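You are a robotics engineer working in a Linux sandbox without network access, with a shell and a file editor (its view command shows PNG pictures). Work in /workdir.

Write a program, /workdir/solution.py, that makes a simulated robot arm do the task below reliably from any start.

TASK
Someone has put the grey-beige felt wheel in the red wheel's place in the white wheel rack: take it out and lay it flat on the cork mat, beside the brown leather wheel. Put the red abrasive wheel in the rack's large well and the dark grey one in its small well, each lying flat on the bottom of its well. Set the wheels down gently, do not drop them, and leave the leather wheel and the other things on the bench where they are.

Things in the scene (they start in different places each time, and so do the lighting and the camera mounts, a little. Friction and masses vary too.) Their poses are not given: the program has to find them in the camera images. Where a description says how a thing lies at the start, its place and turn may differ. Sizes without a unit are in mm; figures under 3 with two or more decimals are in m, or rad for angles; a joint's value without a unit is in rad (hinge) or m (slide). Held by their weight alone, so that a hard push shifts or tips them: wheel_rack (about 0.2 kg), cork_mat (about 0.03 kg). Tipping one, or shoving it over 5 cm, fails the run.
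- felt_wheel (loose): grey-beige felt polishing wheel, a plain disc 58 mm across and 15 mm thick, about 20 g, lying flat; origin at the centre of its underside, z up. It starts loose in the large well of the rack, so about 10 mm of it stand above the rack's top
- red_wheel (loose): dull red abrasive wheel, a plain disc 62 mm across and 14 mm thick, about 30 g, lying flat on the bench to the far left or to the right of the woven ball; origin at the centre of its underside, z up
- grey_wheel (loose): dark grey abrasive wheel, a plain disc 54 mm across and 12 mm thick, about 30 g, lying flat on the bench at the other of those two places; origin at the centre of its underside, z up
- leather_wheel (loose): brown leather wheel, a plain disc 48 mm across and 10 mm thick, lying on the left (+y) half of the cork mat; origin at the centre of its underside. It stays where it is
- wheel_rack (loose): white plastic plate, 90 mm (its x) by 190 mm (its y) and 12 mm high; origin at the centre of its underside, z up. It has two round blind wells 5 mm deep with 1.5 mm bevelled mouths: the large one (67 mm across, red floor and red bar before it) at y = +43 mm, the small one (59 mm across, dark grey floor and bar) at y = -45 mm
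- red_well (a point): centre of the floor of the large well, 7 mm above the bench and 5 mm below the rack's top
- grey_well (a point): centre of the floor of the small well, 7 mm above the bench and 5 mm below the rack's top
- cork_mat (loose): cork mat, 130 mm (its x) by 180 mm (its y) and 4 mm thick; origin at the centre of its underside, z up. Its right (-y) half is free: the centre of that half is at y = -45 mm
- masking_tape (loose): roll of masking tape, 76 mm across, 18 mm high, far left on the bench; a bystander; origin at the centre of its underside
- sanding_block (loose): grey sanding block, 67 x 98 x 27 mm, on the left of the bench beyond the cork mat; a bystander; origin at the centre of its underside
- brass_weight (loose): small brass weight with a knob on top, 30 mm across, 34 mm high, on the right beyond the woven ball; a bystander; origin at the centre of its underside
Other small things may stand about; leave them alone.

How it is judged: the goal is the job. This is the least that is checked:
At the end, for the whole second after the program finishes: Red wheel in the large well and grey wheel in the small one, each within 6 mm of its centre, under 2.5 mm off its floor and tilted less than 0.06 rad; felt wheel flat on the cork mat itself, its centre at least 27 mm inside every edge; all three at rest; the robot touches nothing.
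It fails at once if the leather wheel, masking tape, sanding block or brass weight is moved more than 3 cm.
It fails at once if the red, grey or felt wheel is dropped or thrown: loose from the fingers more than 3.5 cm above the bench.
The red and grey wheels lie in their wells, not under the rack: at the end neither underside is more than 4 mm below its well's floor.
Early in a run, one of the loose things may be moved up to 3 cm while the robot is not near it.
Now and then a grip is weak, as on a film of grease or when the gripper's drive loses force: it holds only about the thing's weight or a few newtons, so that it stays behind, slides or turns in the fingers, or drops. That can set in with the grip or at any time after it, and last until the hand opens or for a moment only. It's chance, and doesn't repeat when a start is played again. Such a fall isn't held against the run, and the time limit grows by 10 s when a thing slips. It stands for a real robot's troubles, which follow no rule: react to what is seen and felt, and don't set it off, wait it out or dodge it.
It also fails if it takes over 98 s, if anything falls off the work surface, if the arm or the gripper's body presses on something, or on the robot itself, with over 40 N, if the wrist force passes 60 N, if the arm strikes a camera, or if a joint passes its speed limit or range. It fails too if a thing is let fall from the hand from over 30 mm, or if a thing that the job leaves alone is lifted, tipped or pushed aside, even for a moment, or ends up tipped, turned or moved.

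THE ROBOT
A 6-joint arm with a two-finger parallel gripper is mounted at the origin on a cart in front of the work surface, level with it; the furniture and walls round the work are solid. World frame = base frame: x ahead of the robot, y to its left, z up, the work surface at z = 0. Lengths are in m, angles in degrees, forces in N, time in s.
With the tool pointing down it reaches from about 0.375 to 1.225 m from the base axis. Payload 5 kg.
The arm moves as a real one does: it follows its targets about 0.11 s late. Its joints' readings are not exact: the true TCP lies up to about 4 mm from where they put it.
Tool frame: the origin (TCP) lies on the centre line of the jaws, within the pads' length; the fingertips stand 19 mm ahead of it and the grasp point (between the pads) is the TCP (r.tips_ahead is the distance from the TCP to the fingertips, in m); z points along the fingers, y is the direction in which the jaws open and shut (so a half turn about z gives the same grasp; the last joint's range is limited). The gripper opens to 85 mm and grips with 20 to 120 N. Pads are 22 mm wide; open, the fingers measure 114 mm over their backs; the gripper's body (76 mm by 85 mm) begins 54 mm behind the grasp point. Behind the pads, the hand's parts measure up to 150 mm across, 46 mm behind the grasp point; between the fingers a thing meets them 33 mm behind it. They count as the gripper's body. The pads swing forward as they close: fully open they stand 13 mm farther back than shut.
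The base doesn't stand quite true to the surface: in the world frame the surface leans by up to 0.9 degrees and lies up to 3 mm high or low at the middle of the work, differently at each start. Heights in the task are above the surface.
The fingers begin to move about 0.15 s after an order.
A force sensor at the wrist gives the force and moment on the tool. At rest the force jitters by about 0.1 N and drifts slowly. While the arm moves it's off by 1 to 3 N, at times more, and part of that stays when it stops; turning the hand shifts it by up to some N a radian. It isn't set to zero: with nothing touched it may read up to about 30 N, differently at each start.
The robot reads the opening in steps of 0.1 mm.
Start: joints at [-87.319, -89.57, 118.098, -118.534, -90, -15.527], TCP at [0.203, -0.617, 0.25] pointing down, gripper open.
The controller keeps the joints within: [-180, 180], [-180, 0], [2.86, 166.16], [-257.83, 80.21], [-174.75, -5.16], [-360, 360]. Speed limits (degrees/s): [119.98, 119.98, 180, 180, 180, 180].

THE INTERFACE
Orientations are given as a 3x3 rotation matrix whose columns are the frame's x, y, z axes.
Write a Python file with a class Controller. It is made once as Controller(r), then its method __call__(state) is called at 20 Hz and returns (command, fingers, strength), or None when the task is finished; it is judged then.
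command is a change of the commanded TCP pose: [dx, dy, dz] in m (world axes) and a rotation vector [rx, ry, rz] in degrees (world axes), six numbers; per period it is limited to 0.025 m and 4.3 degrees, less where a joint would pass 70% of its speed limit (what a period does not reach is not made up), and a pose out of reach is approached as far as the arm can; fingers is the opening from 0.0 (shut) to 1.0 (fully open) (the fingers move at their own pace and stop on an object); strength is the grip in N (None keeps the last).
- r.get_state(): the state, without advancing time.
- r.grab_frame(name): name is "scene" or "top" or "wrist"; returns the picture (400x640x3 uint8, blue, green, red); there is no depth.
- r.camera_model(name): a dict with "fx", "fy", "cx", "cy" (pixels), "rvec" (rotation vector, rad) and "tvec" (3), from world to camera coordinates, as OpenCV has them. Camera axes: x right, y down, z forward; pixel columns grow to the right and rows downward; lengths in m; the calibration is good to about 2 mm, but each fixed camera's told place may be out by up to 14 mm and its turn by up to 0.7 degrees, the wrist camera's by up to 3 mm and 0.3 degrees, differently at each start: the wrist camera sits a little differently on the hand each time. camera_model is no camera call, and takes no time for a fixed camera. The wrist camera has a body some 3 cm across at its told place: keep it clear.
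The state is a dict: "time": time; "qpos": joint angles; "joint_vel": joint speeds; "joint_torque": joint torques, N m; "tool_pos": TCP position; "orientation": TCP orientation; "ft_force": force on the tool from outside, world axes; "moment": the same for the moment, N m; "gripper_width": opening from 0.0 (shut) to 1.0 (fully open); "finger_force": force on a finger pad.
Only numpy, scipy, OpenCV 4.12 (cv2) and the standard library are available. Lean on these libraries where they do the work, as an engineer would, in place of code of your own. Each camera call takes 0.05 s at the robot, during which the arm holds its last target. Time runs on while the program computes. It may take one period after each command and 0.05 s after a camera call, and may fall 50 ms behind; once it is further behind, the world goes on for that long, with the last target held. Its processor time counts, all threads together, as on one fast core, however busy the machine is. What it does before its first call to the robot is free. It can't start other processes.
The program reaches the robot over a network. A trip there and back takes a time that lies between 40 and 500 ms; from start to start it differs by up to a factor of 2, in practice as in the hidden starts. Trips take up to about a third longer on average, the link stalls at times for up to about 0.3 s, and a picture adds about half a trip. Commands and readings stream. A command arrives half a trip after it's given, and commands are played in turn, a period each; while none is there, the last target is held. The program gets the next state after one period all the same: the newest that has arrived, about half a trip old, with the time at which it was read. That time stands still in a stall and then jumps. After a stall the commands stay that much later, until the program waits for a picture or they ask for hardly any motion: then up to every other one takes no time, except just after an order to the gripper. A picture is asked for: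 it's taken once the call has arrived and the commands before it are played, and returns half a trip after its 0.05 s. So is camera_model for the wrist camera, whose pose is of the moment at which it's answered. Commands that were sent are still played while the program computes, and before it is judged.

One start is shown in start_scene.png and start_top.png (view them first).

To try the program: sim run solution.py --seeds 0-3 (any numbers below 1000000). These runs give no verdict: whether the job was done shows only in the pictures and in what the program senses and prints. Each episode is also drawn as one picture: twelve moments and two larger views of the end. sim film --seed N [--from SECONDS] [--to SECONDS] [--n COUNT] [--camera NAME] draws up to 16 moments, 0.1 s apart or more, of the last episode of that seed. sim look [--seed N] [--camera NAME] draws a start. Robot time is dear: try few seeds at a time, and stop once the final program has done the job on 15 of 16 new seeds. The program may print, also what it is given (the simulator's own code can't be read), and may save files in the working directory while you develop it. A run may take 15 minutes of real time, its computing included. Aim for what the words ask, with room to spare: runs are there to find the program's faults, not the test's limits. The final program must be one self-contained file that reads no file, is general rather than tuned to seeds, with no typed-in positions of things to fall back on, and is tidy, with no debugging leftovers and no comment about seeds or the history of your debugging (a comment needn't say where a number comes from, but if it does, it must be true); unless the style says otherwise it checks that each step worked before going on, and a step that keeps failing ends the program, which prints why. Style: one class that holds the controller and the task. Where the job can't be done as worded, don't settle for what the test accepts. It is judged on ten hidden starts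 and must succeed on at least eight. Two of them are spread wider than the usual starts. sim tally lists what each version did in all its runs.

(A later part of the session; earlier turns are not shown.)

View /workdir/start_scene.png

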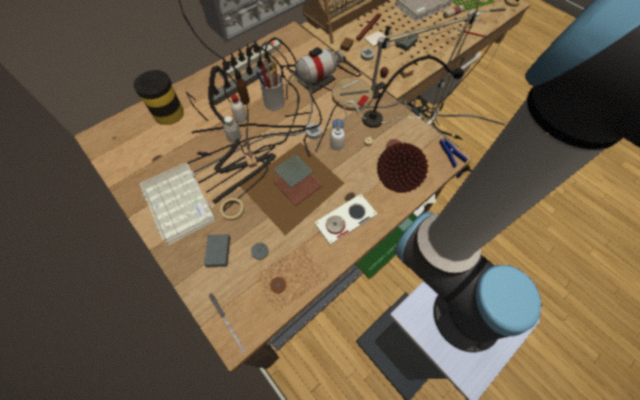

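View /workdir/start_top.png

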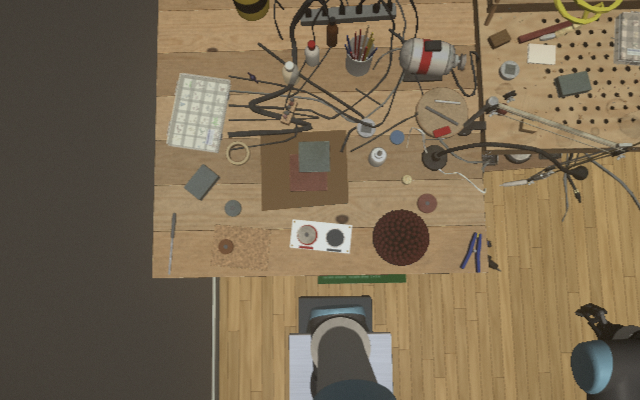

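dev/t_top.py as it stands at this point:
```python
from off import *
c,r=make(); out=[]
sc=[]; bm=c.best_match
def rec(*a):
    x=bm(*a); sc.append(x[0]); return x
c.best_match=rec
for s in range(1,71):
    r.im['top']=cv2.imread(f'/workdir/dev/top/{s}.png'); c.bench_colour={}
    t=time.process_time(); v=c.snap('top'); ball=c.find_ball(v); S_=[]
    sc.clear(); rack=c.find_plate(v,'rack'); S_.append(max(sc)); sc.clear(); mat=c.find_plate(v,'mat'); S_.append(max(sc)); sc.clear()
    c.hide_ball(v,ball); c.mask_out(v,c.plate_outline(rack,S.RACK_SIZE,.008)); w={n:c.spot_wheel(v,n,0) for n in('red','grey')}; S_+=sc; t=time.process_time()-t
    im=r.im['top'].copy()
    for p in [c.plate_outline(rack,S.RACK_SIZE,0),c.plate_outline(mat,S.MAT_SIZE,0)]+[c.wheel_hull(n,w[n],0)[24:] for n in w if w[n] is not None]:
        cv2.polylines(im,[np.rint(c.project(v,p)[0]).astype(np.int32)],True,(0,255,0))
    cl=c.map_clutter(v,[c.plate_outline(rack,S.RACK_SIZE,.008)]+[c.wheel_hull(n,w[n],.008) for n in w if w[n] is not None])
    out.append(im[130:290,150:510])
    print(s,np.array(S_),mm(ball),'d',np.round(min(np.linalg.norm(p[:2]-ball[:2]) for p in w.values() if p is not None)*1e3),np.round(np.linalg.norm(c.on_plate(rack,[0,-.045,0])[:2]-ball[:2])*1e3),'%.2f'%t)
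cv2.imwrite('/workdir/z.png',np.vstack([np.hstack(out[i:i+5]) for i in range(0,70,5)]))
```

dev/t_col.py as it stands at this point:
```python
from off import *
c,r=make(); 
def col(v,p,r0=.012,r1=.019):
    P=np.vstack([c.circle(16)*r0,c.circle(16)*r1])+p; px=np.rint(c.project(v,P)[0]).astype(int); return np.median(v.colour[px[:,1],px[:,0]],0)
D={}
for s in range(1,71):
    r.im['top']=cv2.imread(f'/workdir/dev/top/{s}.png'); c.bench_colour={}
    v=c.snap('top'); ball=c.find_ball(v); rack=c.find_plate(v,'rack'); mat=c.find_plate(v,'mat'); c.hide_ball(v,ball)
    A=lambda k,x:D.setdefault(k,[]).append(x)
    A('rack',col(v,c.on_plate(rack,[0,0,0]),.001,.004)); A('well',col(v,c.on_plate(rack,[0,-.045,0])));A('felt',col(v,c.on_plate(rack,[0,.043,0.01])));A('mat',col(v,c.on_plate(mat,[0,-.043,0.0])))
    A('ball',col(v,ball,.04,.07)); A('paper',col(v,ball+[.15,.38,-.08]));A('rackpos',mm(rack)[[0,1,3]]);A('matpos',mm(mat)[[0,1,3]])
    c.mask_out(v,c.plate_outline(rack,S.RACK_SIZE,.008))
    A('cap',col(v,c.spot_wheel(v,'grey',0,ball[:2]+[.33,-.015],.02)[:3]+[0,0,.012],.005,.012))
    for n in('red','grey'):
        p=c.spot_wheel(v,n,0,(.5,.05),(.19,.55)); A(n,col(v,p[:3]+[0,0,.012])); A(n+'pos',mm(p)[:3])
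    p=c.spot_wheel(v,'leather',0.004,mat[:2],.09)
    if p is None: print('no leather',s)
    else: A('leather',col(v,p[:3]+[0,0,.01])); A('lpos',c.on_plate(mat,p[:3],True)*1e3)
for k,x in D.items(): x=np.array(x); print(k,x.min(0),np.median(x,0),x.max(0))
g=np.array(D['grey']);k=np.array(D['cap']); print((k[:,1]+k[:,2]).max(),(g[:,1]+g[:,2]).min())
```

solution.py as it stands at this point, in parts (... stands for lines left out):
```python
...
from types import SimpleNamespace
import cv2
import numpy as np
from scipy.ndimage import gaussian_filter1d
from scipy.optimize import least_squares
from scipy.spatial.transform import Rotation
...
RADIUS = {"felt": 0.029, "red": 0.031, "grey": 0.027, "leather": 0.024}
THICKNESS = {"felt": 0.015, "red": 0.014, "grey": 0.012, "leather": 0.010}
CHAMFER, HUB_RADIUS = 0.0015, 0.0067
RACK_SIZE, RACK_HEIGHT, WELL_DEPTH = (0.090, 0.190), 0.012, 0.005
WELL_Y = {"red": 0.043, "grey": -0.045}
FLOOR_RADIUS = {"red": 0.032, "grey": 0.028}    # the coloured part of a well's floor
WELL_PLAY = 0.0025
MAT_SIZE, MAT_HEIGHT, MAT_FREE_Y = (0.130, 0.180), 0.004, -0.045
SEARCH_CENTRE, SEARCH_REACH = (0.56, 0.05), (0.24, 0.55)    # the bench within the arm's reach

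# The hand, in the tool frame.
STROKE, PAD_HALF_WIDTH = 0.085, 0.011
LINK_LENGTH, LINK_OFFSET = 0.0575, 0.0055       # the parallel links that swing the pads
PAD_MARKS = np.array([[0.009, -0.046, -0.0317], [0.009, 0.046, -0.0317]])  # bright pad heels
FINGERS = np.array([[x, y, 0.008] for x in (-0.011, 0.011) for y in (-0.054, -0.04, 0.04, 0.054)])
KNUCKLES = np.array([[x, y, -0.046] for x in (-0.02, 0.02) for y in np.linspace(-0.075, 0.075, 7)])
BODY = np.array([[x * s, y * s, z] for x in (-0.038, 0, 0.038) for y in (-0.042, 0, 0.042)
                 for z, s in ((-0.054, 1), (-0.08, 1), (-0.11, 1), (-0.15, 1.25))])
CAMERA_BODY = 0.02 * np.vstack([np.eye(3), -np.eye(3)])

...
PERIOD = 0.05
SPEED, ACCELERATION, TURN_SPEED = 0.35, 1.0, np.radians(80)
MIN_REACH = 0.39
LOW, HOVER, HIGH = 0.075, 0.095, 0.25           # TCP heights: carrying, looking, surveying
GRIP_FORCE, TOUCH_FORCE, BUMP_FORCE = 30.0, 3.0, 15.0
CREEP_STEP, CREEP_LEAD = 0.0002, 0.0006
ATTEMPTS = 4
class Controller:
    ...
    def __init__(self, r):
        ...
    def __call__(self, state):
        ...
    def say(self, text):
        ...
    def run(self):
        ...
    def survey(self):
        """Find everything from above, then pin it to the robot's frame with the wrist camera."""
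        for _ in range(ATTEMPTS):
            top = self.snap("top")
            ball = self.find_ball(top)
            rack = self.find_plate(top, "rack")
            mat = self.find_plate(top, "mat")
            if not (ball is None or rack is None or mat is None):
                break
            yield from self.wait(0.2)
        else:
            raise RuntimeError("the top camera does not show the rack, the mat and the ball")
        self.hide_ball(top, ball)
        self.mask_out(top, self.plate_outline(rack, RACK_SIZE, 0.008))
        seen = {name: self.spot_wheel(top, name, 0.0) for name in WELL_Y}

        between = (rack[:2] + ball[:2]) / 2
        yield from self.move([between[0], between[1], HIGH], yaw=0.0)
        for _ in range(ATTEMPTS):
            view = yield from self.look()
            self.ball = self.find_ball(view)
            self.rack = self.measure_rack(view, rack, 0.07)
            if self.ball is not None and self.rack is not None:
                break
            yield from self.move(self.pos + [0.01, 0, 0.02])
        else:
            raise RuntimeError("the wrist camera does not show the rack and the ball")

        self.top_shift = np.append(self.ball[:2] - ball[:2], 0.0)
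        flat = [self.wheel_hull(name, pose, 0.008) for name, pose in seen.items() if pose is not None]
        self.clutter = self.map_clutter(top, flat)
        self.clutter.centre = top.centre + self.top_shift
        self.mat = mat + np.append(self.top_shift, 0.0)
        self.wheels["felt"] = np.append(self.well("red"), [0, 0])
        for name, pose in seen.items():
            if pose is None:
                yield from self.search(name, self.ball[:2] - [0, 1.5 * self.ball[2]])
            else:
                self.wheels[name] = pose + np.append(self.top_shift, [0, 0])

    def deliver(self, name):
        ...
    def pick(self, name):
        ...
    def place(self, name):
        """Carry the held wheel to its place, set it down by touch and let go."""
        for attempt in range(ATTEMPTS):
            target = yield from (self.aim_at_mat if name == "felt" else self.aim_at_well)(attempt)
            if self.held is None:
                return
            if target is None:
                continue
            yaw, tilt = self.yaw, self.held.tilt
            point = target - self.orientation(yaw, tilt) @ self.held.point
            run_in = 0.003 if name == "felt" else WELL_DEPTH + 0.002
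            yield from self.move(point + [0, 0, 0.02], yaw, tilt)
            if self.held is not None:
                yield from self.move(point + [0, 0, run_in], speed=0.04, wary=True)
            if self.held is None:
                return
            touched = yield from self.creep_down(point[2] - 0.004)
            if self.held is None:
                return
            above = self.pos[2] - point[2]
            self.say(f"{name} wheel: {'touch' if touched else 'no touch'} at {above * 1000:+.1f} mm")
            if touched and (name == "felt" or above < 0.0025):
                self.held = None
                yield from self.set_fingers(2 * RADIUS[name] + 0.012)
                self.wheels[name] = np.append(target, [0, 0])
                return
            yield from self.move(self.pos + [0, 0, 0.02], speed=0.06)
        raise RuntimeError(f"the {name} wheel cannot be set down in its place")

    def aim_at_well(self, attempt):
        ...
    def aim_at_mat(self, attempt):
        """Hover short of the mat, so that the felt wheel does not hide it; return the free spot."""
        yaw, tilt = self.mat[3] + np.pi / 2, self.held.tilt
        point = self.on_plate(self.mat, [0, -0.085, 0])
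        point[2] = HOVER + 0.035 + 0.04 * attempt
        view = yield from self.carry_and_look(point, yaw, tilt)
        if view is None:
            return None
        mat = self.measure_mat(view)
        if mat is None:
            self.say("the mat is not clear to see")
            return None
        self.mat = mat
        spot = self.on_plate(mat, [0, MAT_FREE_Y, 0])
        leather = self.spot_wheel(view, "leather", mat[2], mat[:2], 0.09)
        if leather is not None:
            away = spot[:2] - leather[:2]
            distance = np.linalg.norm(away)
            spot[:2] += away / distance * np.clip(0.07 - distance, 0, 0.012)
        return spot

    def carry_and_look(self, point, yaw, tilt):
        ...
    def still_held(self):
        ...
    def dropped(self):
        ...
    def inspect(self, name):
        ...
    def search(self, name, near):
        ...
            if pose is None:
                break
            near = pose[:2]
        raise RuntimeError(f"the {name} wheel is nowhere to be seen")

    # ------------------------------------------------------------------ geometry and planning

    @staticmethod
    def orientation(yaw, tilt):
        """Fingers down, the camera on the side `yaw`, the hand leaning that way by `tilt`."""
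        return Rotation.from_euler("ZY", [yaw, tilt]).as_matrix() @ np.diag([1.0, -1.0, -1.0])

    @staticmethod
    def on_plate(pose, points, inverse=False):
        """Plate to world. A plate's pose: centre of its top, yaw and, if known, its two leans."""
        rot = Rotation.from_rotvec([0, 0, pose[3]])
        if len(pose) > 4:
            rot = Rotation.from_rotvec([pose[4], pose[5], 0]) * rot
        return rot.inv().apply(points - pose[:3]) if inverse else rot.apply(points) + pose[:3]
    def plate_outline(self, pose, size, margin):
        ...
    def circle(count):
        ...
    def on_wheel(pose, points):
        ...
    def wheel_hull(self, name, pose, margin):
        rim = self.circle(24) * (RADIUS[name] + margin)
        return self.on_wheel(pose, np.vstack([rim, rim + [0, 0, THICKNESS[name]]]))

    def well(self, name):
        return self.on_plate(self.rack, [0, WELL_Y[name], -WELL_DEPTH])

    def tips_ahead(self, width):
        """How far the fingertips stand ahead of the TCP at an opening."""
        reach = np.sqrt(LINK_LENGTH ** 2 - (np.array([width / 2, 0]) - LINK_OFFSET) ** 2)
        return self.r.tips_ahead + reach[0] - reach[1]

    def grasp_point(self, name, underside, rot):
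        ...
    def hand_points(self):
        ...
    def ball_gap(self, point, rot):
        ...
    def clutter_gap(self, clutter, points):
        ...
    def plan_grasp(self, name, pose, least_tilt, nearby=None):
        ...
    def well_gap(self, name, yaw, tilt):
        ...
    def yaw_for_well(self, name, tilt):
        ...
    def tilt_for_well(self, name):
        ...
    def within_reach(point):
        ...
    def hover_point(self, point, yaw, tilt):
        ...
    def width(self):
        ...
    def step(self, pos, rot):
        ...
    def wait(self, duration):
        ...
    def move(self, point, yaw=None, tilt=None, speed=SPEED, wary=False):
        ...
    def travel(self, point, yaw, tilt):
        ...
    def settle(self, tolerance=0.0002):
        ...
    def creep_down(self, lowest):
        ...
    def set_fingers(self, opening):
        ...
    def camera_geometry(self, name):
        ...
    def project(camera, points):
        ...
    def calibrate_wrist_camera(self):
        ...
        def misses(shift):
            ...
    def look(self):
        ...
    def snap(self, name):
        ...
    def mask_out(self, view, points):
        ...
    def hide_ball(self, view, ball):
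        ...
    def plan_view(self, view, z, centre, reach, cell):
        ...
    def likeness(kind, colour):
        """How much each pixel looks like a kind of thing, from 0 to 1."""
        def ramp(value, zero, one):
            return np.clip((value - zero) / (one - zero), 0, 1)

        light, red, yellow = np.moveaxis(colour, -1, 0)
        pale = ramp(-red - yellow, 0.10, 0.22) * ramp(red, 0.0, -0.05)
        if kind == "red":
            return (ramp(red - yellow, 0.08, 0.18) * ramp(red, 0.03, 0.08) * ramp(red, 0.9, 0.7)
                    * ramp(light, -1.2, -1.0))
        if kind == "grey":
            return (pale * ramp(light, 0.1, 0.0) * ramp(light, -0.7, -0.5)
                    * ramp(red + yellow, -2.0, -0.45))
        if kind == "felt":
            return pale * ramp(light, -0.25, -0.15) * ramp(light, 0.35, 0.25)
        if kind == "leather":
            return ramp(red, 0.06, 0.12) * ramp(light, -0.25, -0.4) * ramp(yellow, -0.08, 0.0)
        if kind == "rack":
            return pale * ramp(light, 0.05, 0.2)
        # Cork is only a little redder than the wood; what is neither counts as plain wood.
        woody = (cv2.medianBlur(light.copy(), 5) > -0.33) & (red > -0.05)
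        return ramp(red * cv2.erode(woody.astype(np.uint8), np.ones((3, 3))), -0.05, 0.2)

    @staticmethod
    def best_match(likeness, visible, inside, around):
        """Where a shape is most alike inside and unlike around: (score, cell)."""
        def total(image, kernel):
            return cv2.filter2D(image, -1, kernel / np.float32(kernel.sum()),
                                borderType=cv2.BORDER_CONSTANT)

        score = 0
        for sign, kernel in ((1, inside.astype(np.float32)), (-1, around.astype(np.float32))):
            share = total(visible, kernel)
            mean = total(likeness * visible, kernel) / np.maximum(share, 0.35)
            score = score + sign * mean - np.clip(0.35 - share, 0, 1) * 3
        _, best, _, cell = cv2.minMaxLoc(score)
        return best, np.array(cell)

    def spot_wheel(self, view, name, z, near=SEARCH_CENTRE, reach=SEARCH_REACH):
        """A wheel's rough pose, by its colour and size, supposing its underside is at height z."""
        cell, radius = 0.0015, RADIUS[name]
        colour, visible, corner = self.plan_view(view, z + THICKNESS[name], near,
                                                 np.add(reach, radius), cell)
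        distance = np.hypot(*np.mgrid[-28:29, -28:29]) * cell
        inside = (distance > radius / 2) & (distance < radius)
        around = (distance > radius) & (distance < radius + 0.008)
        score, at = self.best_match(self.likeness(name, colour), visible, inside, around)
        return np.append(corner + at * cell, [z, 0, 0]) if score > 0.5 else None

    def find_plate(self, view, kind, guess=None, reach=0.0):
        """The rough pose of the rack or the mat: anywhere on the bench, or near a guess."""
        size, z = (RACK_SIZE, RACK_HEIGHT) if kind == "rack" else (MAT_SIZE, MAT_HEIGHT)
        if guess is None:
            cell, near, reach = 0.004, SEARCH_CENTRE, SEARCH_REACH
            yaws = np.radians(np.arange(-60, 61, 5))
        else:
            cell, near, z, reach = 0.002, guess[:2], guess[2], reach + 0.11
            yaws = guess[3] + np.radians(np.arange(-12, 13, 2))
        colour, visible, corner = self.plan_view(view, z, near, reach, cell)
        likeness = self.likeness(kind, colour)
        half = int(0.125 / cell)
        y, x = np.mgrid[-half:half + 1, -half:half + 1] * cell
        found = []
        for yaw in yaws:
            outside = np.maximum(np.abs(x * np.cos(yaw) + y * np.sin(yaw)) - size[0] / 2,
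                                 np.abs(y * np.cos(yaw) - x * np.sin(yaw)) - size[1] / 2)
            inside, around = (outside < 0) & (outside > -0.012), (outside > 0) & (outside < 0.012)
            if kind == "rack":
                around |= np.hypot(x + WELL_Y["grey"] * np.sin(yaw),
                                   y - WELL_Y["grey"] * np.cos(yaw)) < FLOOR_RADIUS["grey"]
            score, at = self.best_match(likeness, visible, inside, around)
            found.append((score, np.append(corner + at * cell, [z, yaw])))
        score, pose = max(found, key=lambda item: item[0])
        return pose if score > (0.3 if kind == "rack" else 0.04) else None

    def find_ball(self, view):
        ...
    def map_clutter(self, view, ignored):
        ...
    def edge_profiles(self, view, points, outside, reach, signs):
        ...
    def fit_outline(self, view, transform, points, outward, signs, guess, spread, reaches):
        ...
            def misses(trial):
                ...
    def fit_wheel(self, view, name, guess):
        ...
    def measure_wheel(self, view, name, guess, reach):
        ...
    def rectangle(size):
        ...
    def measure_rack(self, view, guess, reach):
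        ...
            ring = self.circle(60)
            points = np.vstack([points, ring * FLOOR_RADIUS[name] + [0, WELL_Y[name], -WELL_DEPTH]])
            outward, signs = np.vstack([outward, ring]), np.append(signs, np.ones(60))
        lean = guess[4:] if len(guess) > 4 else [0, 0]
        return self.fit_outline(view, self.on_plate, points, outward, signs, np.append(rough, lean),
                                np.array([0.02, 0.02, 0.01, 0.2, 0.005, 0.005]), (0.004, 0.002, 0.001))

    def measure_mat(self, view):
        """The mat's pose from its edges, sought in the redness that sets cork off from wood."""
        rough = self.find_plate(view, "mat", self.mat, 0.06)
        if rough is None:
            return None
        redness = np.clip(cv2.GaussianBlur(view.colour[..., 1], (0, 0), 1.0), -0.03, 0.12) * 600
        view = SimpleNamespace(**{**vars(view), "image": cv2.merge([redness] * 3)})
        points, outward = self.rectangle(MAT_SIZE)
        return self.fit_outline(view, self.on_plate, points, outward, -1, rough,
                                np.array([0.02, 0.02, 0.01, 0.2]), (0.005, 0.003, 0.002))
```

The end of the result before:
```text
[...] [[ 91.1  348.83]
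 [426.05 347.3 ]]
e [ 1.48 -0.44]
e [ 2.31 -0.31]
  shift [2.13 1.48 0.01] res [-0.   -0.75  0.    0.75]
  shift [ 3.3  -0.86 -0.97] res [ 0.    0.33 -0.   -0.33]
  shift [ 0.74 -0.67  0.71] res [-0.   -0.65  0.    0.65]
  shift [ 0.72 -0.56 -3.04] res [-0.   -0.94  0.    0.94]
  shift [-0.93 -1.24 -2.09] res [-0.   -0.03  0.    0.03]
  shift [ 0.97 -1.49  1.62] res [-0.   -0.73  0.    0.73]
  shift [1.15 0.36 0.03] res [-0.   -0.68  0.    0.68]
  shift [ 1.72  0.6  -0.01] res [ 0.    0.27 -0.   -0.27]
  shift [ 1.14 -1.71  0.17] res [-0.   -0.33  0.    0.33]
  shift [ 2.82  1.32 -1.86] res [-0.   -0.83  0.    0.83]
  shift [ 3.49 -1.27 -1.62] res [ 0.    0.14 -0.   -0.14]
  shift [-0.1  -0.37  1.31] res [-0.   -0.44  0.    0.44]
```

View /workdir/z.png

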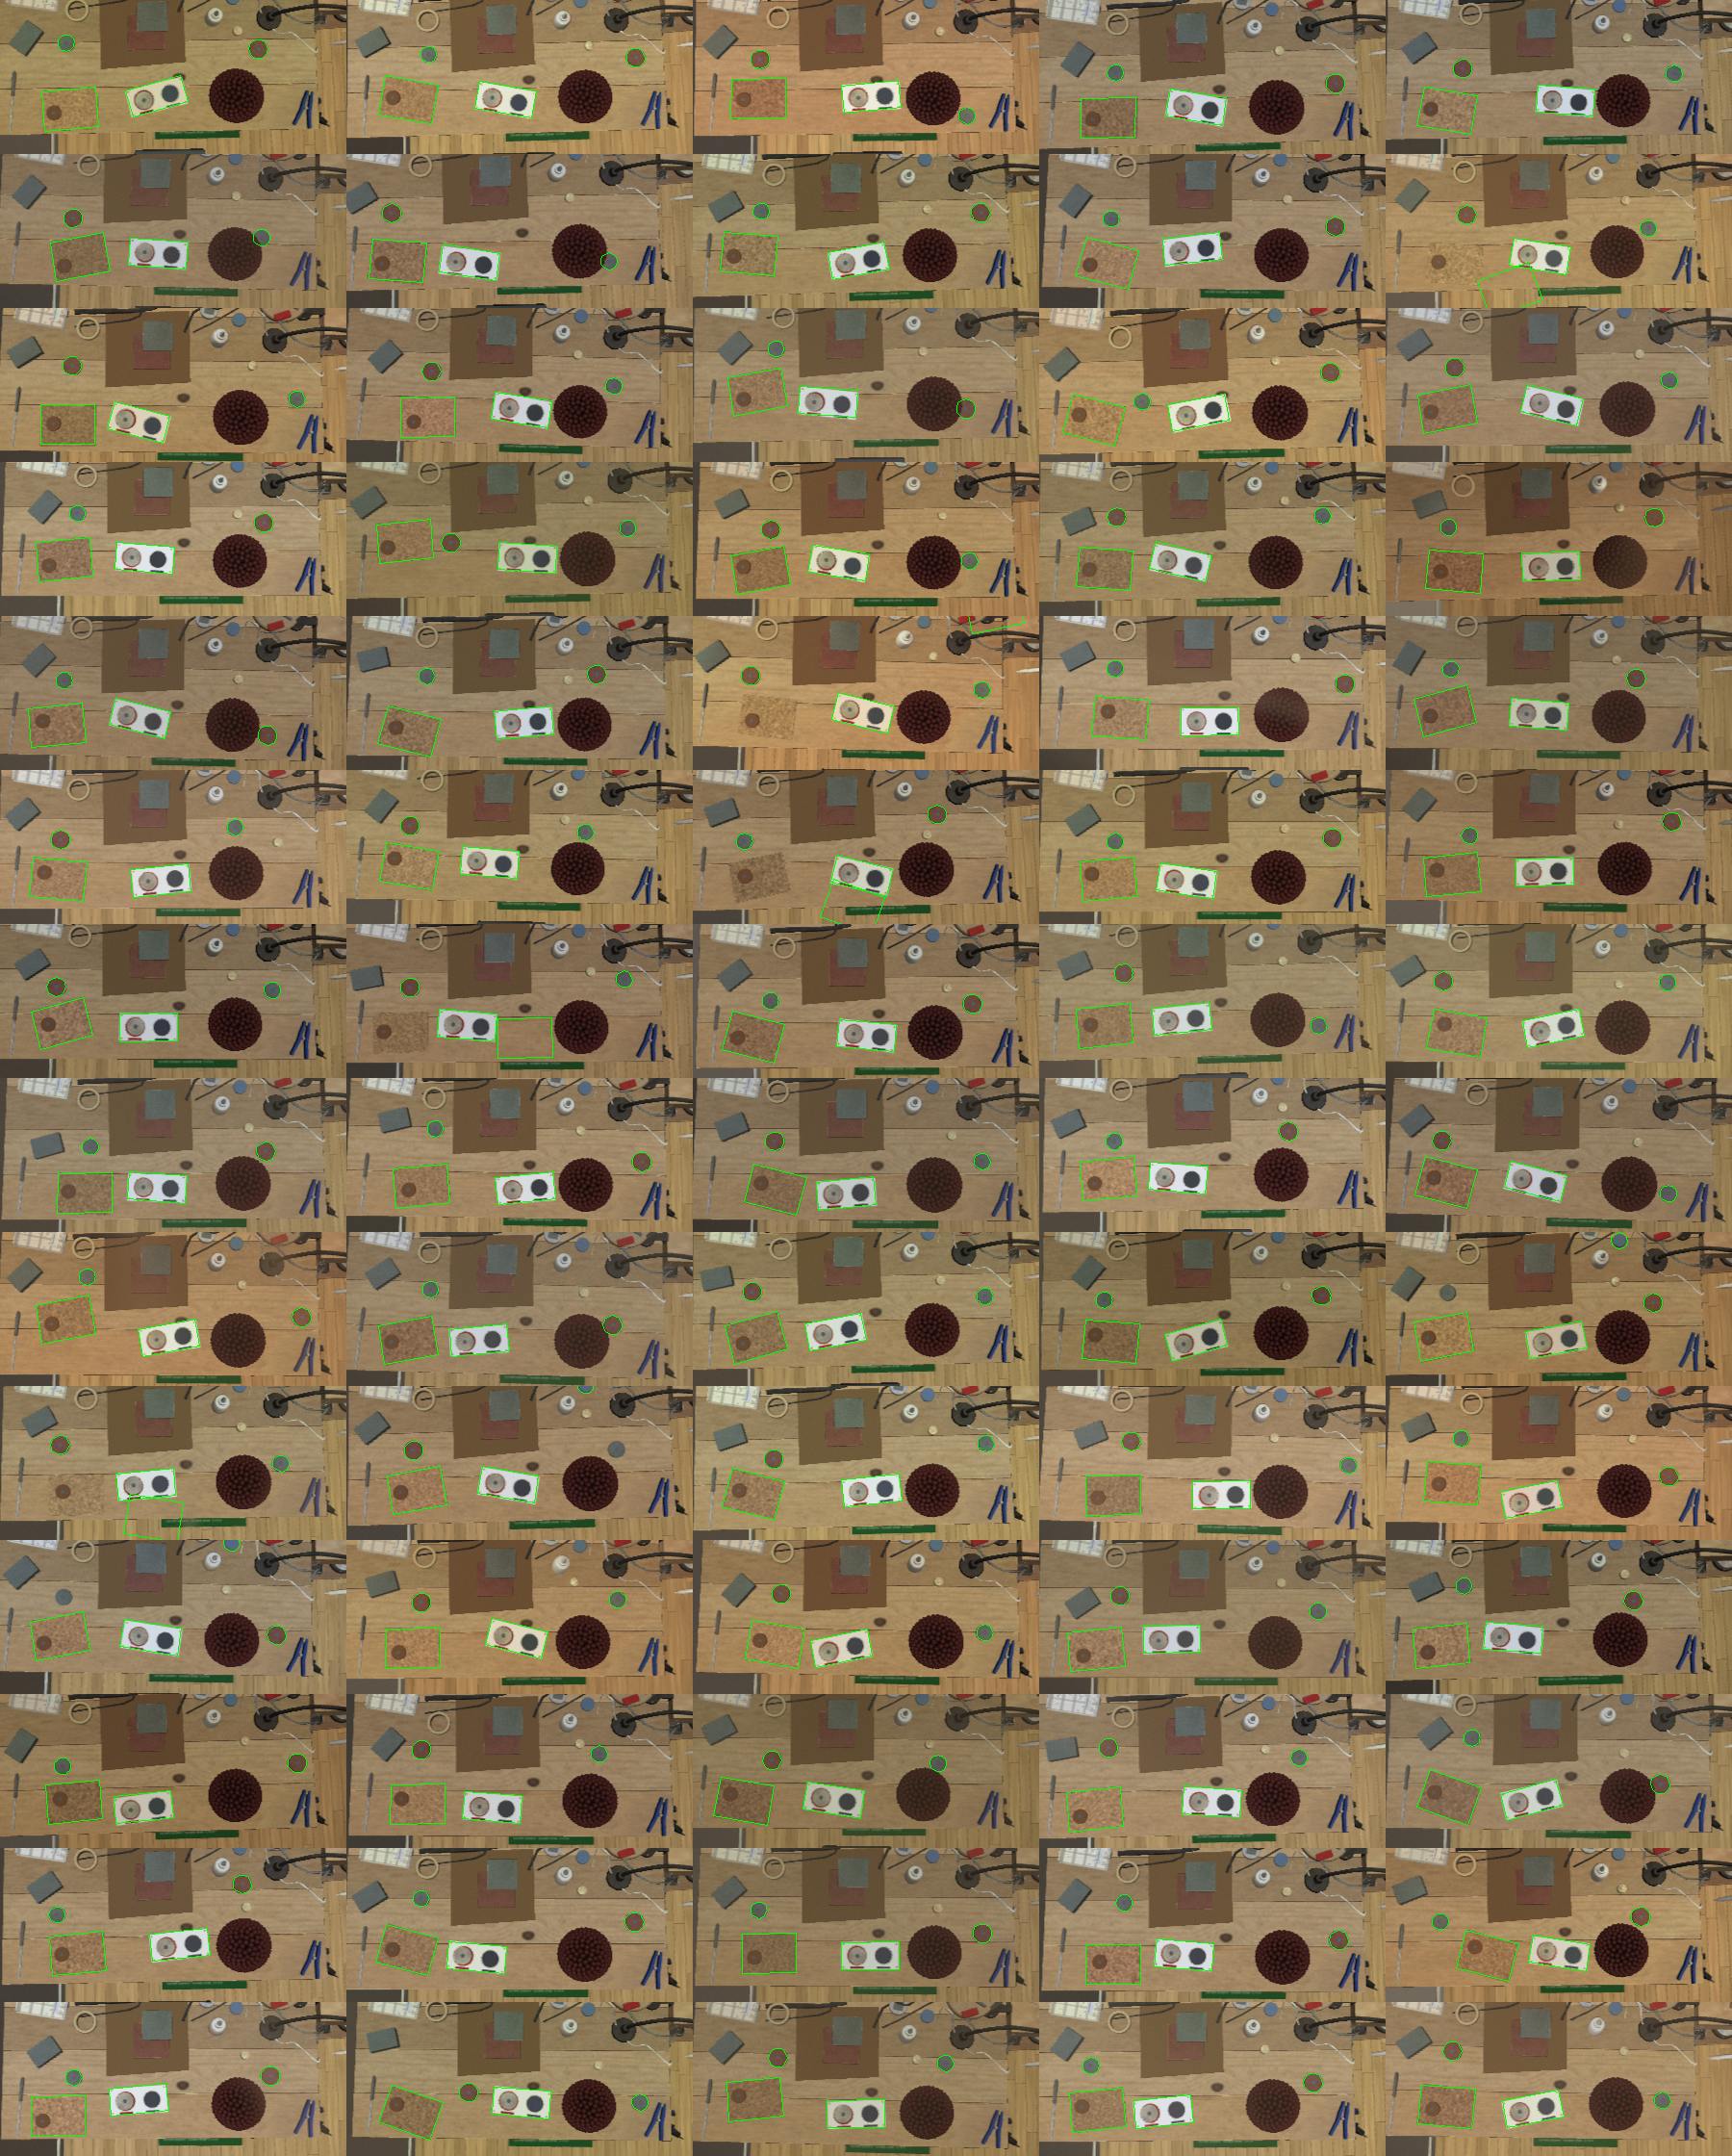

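```bash
cd /workdir; python3 - <<'E'
s=open('solution.py').read()
a=s.index("        # Cork is only"); b=s.index("    @staticmethod\n    def best_match")
s=s[:a]+'''        # Cork has the colour of the wood, but its grain runs in all directions.
        grain = np.sqrt(np.abs(cv2.cornerMinEigenVal(light.copy(), 3)))
        woody = (cv2.medianBlur(light.copy(), 5) > -0.33) & (red > -0.05)
        return ramp(cv2.medianBlur(grain, 3), 0.002, 0.012) * cv2.erode(woody.astype(np.uint8), np.ones((3, 3)))

'''+s[b:]
s=s.replace("SEARCH_CENTRE, SEARCH_REACH = (0.56, 0.05), (0.24, 0.55)    # the bench within the arm's reach","SEARCH_CENTRE, SEARCH_REACH = (0.54, 0.05), (0.21, 0.55)    # the front of the bench")
s=s.replace("""    def best_match(likeness, visible, inside, around):
        \"\"\"Where a shape is most alike inside and unlike around: (score, cell).\"\"\"""","""    def best_match(likeness, visible, inside, around, border):
        \"\"\"Where, `border` cells or more within the map, a shape is most alike inside and unlike
        around: (score, cell).\"\"\"""")
s=s.replace("""        _, best, _, cell = cv2.minMaxLoc(score)
        return best, np.array(cell)""","""        _, best, _, cell = cv2.minMaxLoc(score[border:-border, border:-border])
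        return best, np.add(cell, border)""")
s=s.replace("np.add(reach, radius), cell)","np.add(reach, 28 * cell), cell)").replace("colour), visible, inside, around)","colour), visible, inside, around, 28)")
s=s.replace("cell, near, z, reach = 0.002, guess[:2], guess[2], reach + 0.11","cell, near, z = 0.002, guess[:2], guess[2]")
s=s.replace("""        colour, visible, corner = self.plan_view(view, z, near, reach, cell)
        likeness = self.likeness(kind, colour)
        half = int(0.125 / cell)
""","""        half = int(0.125 / cell)
        colour, visible, corner = self.plan_view(view, z, near, np.add(reach, half * cell), cell)
        likeness = self.likeness(kind, colour)
        visible = cv2.erode(visible, np.ones((5, 5)))
""")
s=s.replace("self.best_match(likeness, visible, inside, around)","self.best_match(likeness, visible, inside, around, half)")
s=s.replace('(0.3 if kind == "rack" else 0.04)','0.15')
s=s[:s.index("\n    def measure_mat")]
s=s.replace("mat = self.measure_mat(view)",'mat = self.find_plate(view, "mat", self.mat, 0.06)')
s=s.replace("""        self.mat = mat + np.append(self.top_shift, 0.0)
""","""        self.mat = mat + np.append(self.top_shift, 0.0)
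""")
s=s.replace("""        yaw, tilt = self.mat[3] + np.pi / 2, self.held.tilt
""","""        self.mat[2] = self.bench_height(self.mat[:2]) + MAT_HEIGHT
        yaw, tilt = self.mat[3] + np.pi / 2, self.held.tilt
""")
s=s.replace("""    def tips_ahead(self""","""    def bench_height(self, xy):
        \"\"\"The bench's height at a place, from the rack's height and lean.\"\"\"
        dx, dy = xy - self.rack[:2]
        return self.rack[2] - RACK_HEIGHT + dy * self.rack[4] - dx * self.rack[5]

    def tips_ahead(self""")
s=s.replace('run_in = 0.003 if name == "felt" else WELL_DEPTH + 0.002','run_in = WELL_DEPTH + 0.002')
s=s.replace("creep_down(point[2] - 0.004)","creep_down(point[2] - run_in)")
s=s.replace("""                self.wheels[name] = np.append(target, [0, 0])
""","""                self.wheels[name] = np.append(target + [0, 0, above], [0, 0])
                if name == "felt":
                    self.mat[2] += above
""")
s=s.replace("PAD_MARKS = np.array([[0.009, -0.046, -0.0317], [0.009, 0.046, -0.0317]])  # bright pad heels","PAD_MARKS = np.array([[0.0089, -0.046, -0.0322], [0.0089, 0.046, -0.0322]])  # bright pad heels")
open('solution.py','w').write(s)
E
cd dev; sed -i 's/k=c.measure_mat(v); print(.  mat.,mm(k)); //' t_wr.py; python3 t_wr.py | head -24;  python3 t_top.py | awk '{printf "%s %s %s %s %s | ",$1,$2,$3,$4,$5}'; python3 t_col.py | grep -E 'pos|no'
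```

View /workdir/z.png

```text
cal [  82.98   18.26 -122.34]
rack_hi [450.   0. 250.]
  ball [ 443.18 -188.04   82.59]
  rack [450.68   1.01   9.29   2.41   0.53   0.05] [ 0.38 -0.27 -0.58] well [-0.67 -0.37 -0.62]
  felt [446.82  43.99   3.8    0.94   0.88] [ 0.14 -0.19 -0.35]
  t 0.26
rack_lo [450.  30. 100.]
  rack [451.87   1.12   8.06   2.38   0.45  -0.28] [ 0.49 -0.25 -0.44] well [-0.8  -0.31 -0.55]
  felt [447.76  44.07   1.55   0.41   1.07] [ 0.12 -0.18 -0.29]
  t 0.47
rack_lo90 [450.   0. 100.]
  rack [453.79   0.08   8.12   2.45  -0.01  -0.2 ] [ 0.43 -0.25 -0.44] well [-0.84 -0.28 -0.56]
  felt [450.27  42.48   2.46  -0.94   0.06] [ 0.13 -0.19 -0.3 ]
  t 0.44
mat [450. 350. 160.]
  rough [462. 378.   4.  12.]
  leather [451.5 423.    0.    0.    0. ] [-0.63  0.22  0.19]
  red [565.3  369.69  -4.09  -0.4   -1.05] [-0.64  0.29 -0.25]
  t 0.48
red10 [580.   365.01 100.  ]
  red [561.96 371.38  -4.     0.28   0.17] [-0.65  0.31 -0.24]
  t 0.12
red10_90 [580. 365. 100.]
  red [564.59 369.38  -3.97  -0.87  -0.03] [-0.62  0.29 -0.25]
1 [0.75 0.39 0.9 0.84] | 2 [0.76 0.3 0.94 0.85] | 3 [0.73 0.37 0.93 0.89] | 4 [0.7 0.35 0.94 0.85] | 5 [0.77 0.33 0.93 0.88] | 6 [0.77 0.3 0.91 0.92] | 7 [0.7 0.34 0.91 0.92] | 8 [0.74 0.34 0.93 0.87] | 9 [0.76 0.35 0.94 0.87] | 10 [0.77 0.37 0.92 0.9 | 11 [0.77 0.37 0.93 0.85] | 12 [0.74 0.32 0.93 0.9 | 13 [0.73 0.38 0.92 0.87] | 14 [0.71 0.34 0.92 0.88] | 15 [0.71 0.3 0.93 0.84] | 16 [0.76 0.33 0.94 0.89] | 17 [0.73 0.37 0.92 0.86] | 18 [0.72 0.31 0.91 0.9 | 19 [0.73 0.33 0.92 0.88] | 20 [0.76 0.35 0.82 0.81] | 21 [0.76 0.31 0.91 0.9 | 22 [0.74 0.37 0.93 0.9 | 23 [0.76 0.33 0.9 0.9 | 24 [0.75 0.33 0.93 0.84] | 25 [0.78 0.35 0.91 0.87] | 26 [0.77 0.33 0.92 0.87] | 27 [0.76 0.39 0.94 0.9 | 28 [0.74 0.38 0.93 0.81] | 29 [0.72 0.36 0.94 0.88] | 30 [0.74 0.33 0.93 0.9 | 31 [0.73 0.39 0.94 0.88] | 32 [0.73 0.35 0.94 0.88] | 33 [0.74 0.35 0.94 0.88] | 34 [0.75 0.38 0.93 0.94] | 35 [0.75 0.37 0.92 0.93] | 36 [0.74 0.34 0.92 0.91] | 37 [0.75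 0.4 0.93 0.89] | 38 [0.73 0.35 0.93 0.85] | 39 [0.77 0.33 0.94 0.87] | 40 [0.73 0.34 0.93 0.91] | 41 [0.71 0.4 0.84 0.87] | 42 [0.74 0.33 0.92 0.9 | 43 [0.76 0.34 0.93 0.86] | 44 [0.74 0.34 0.94 0.86] | 45 [0.78 0.33 0.92 0.79] | 46 [0.73 0.41 0.93 0.86] | 47 [0.71 0.39 0.95 0.8 | 48 [0.75 0.36 0.93 0.88] | 49 [0.7 0.32 0.93 0.89] | 50 [0.73 0.38 0.92 0.85] | 51 [0.74 0.31 0.93 0.79] | 52 [0.77 0.44 0.93 0.9 | 53 [0.76 0.35 0.92 0.85] | 54 [0.76 0.32 0.92 0.92] | 55 [0.71 0.33 0.92 0.83] | 56 [0.75 0.38 0.92 0.86] | 57 [0.77 0.36 0.94 0.88] | 58 [0.77 0.31 0.92 0.92] | 59 [0.76 0.32 0.9 0.91] | 60 [0.74 0.32 0.92 0.9 | 61 [0.74 0.42 0.91 0.82] | 62 [0.75 0.32 0.94 0.88] | 63 [0.81 0.34 0.92 0.91] | 64 [0.76 0.39 0.93 0.91] | 65 [0.75 0.36 0.92 0.86] | 66 [0.76 0.41 0.85 0.9 | 67 [0.76 0.32 0.93 0.92] | 68 [0.74 0.37 0.92 0.92] | 69 [0.76 0.34 0.95 0.92] | 70 [0.73 0.3 0.93 0.93] | no leather 1
no leather 3
no leather 4
no leather 6
no leather 7
no leather 9
no leather 10
no leather 11
no leather 12
no leather 15
no leather 17
no leather 20
no leather 21
no leather 22
no leather 23
no leather 24
no leather 25
no leather 27
no leather 28
no leather 30
no leather 31
no leather 33
no leather 34
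no leather 35
no leather 36
no leather 37
no leather 38
no leather 40
no leather 41
no leather 42
no leather 43
no leather 45
no leather 46
no leather 48
no leather 49
no leather 51
no leather 53
no leather 55
no leather 56
no leather 57
no leather 58
no leather 59
no leather 60
no leather 61
no leather 63
no leather 64
no leather 65
no leather 67
no leather 69
no leather 70
rackpos [394. -20. -15.] [430.  68.  -5.] [470. 184.  15.]
matpos [ 330. -492.  -40.] [410. 370.   0.] [702. 532.  45.]
redpos [ 374.5 -431.     0. ] [ 567.25 -227.      0.  ] [652. 436.   0.]
greypos [ 385. -443.    0.] [559.  263.5   0. ] [641.5 413.5   0. ]
lpos [-90. -90.   0.] [  2.79 -64.5    0.  ] [81.   41.45  0.  ]
```

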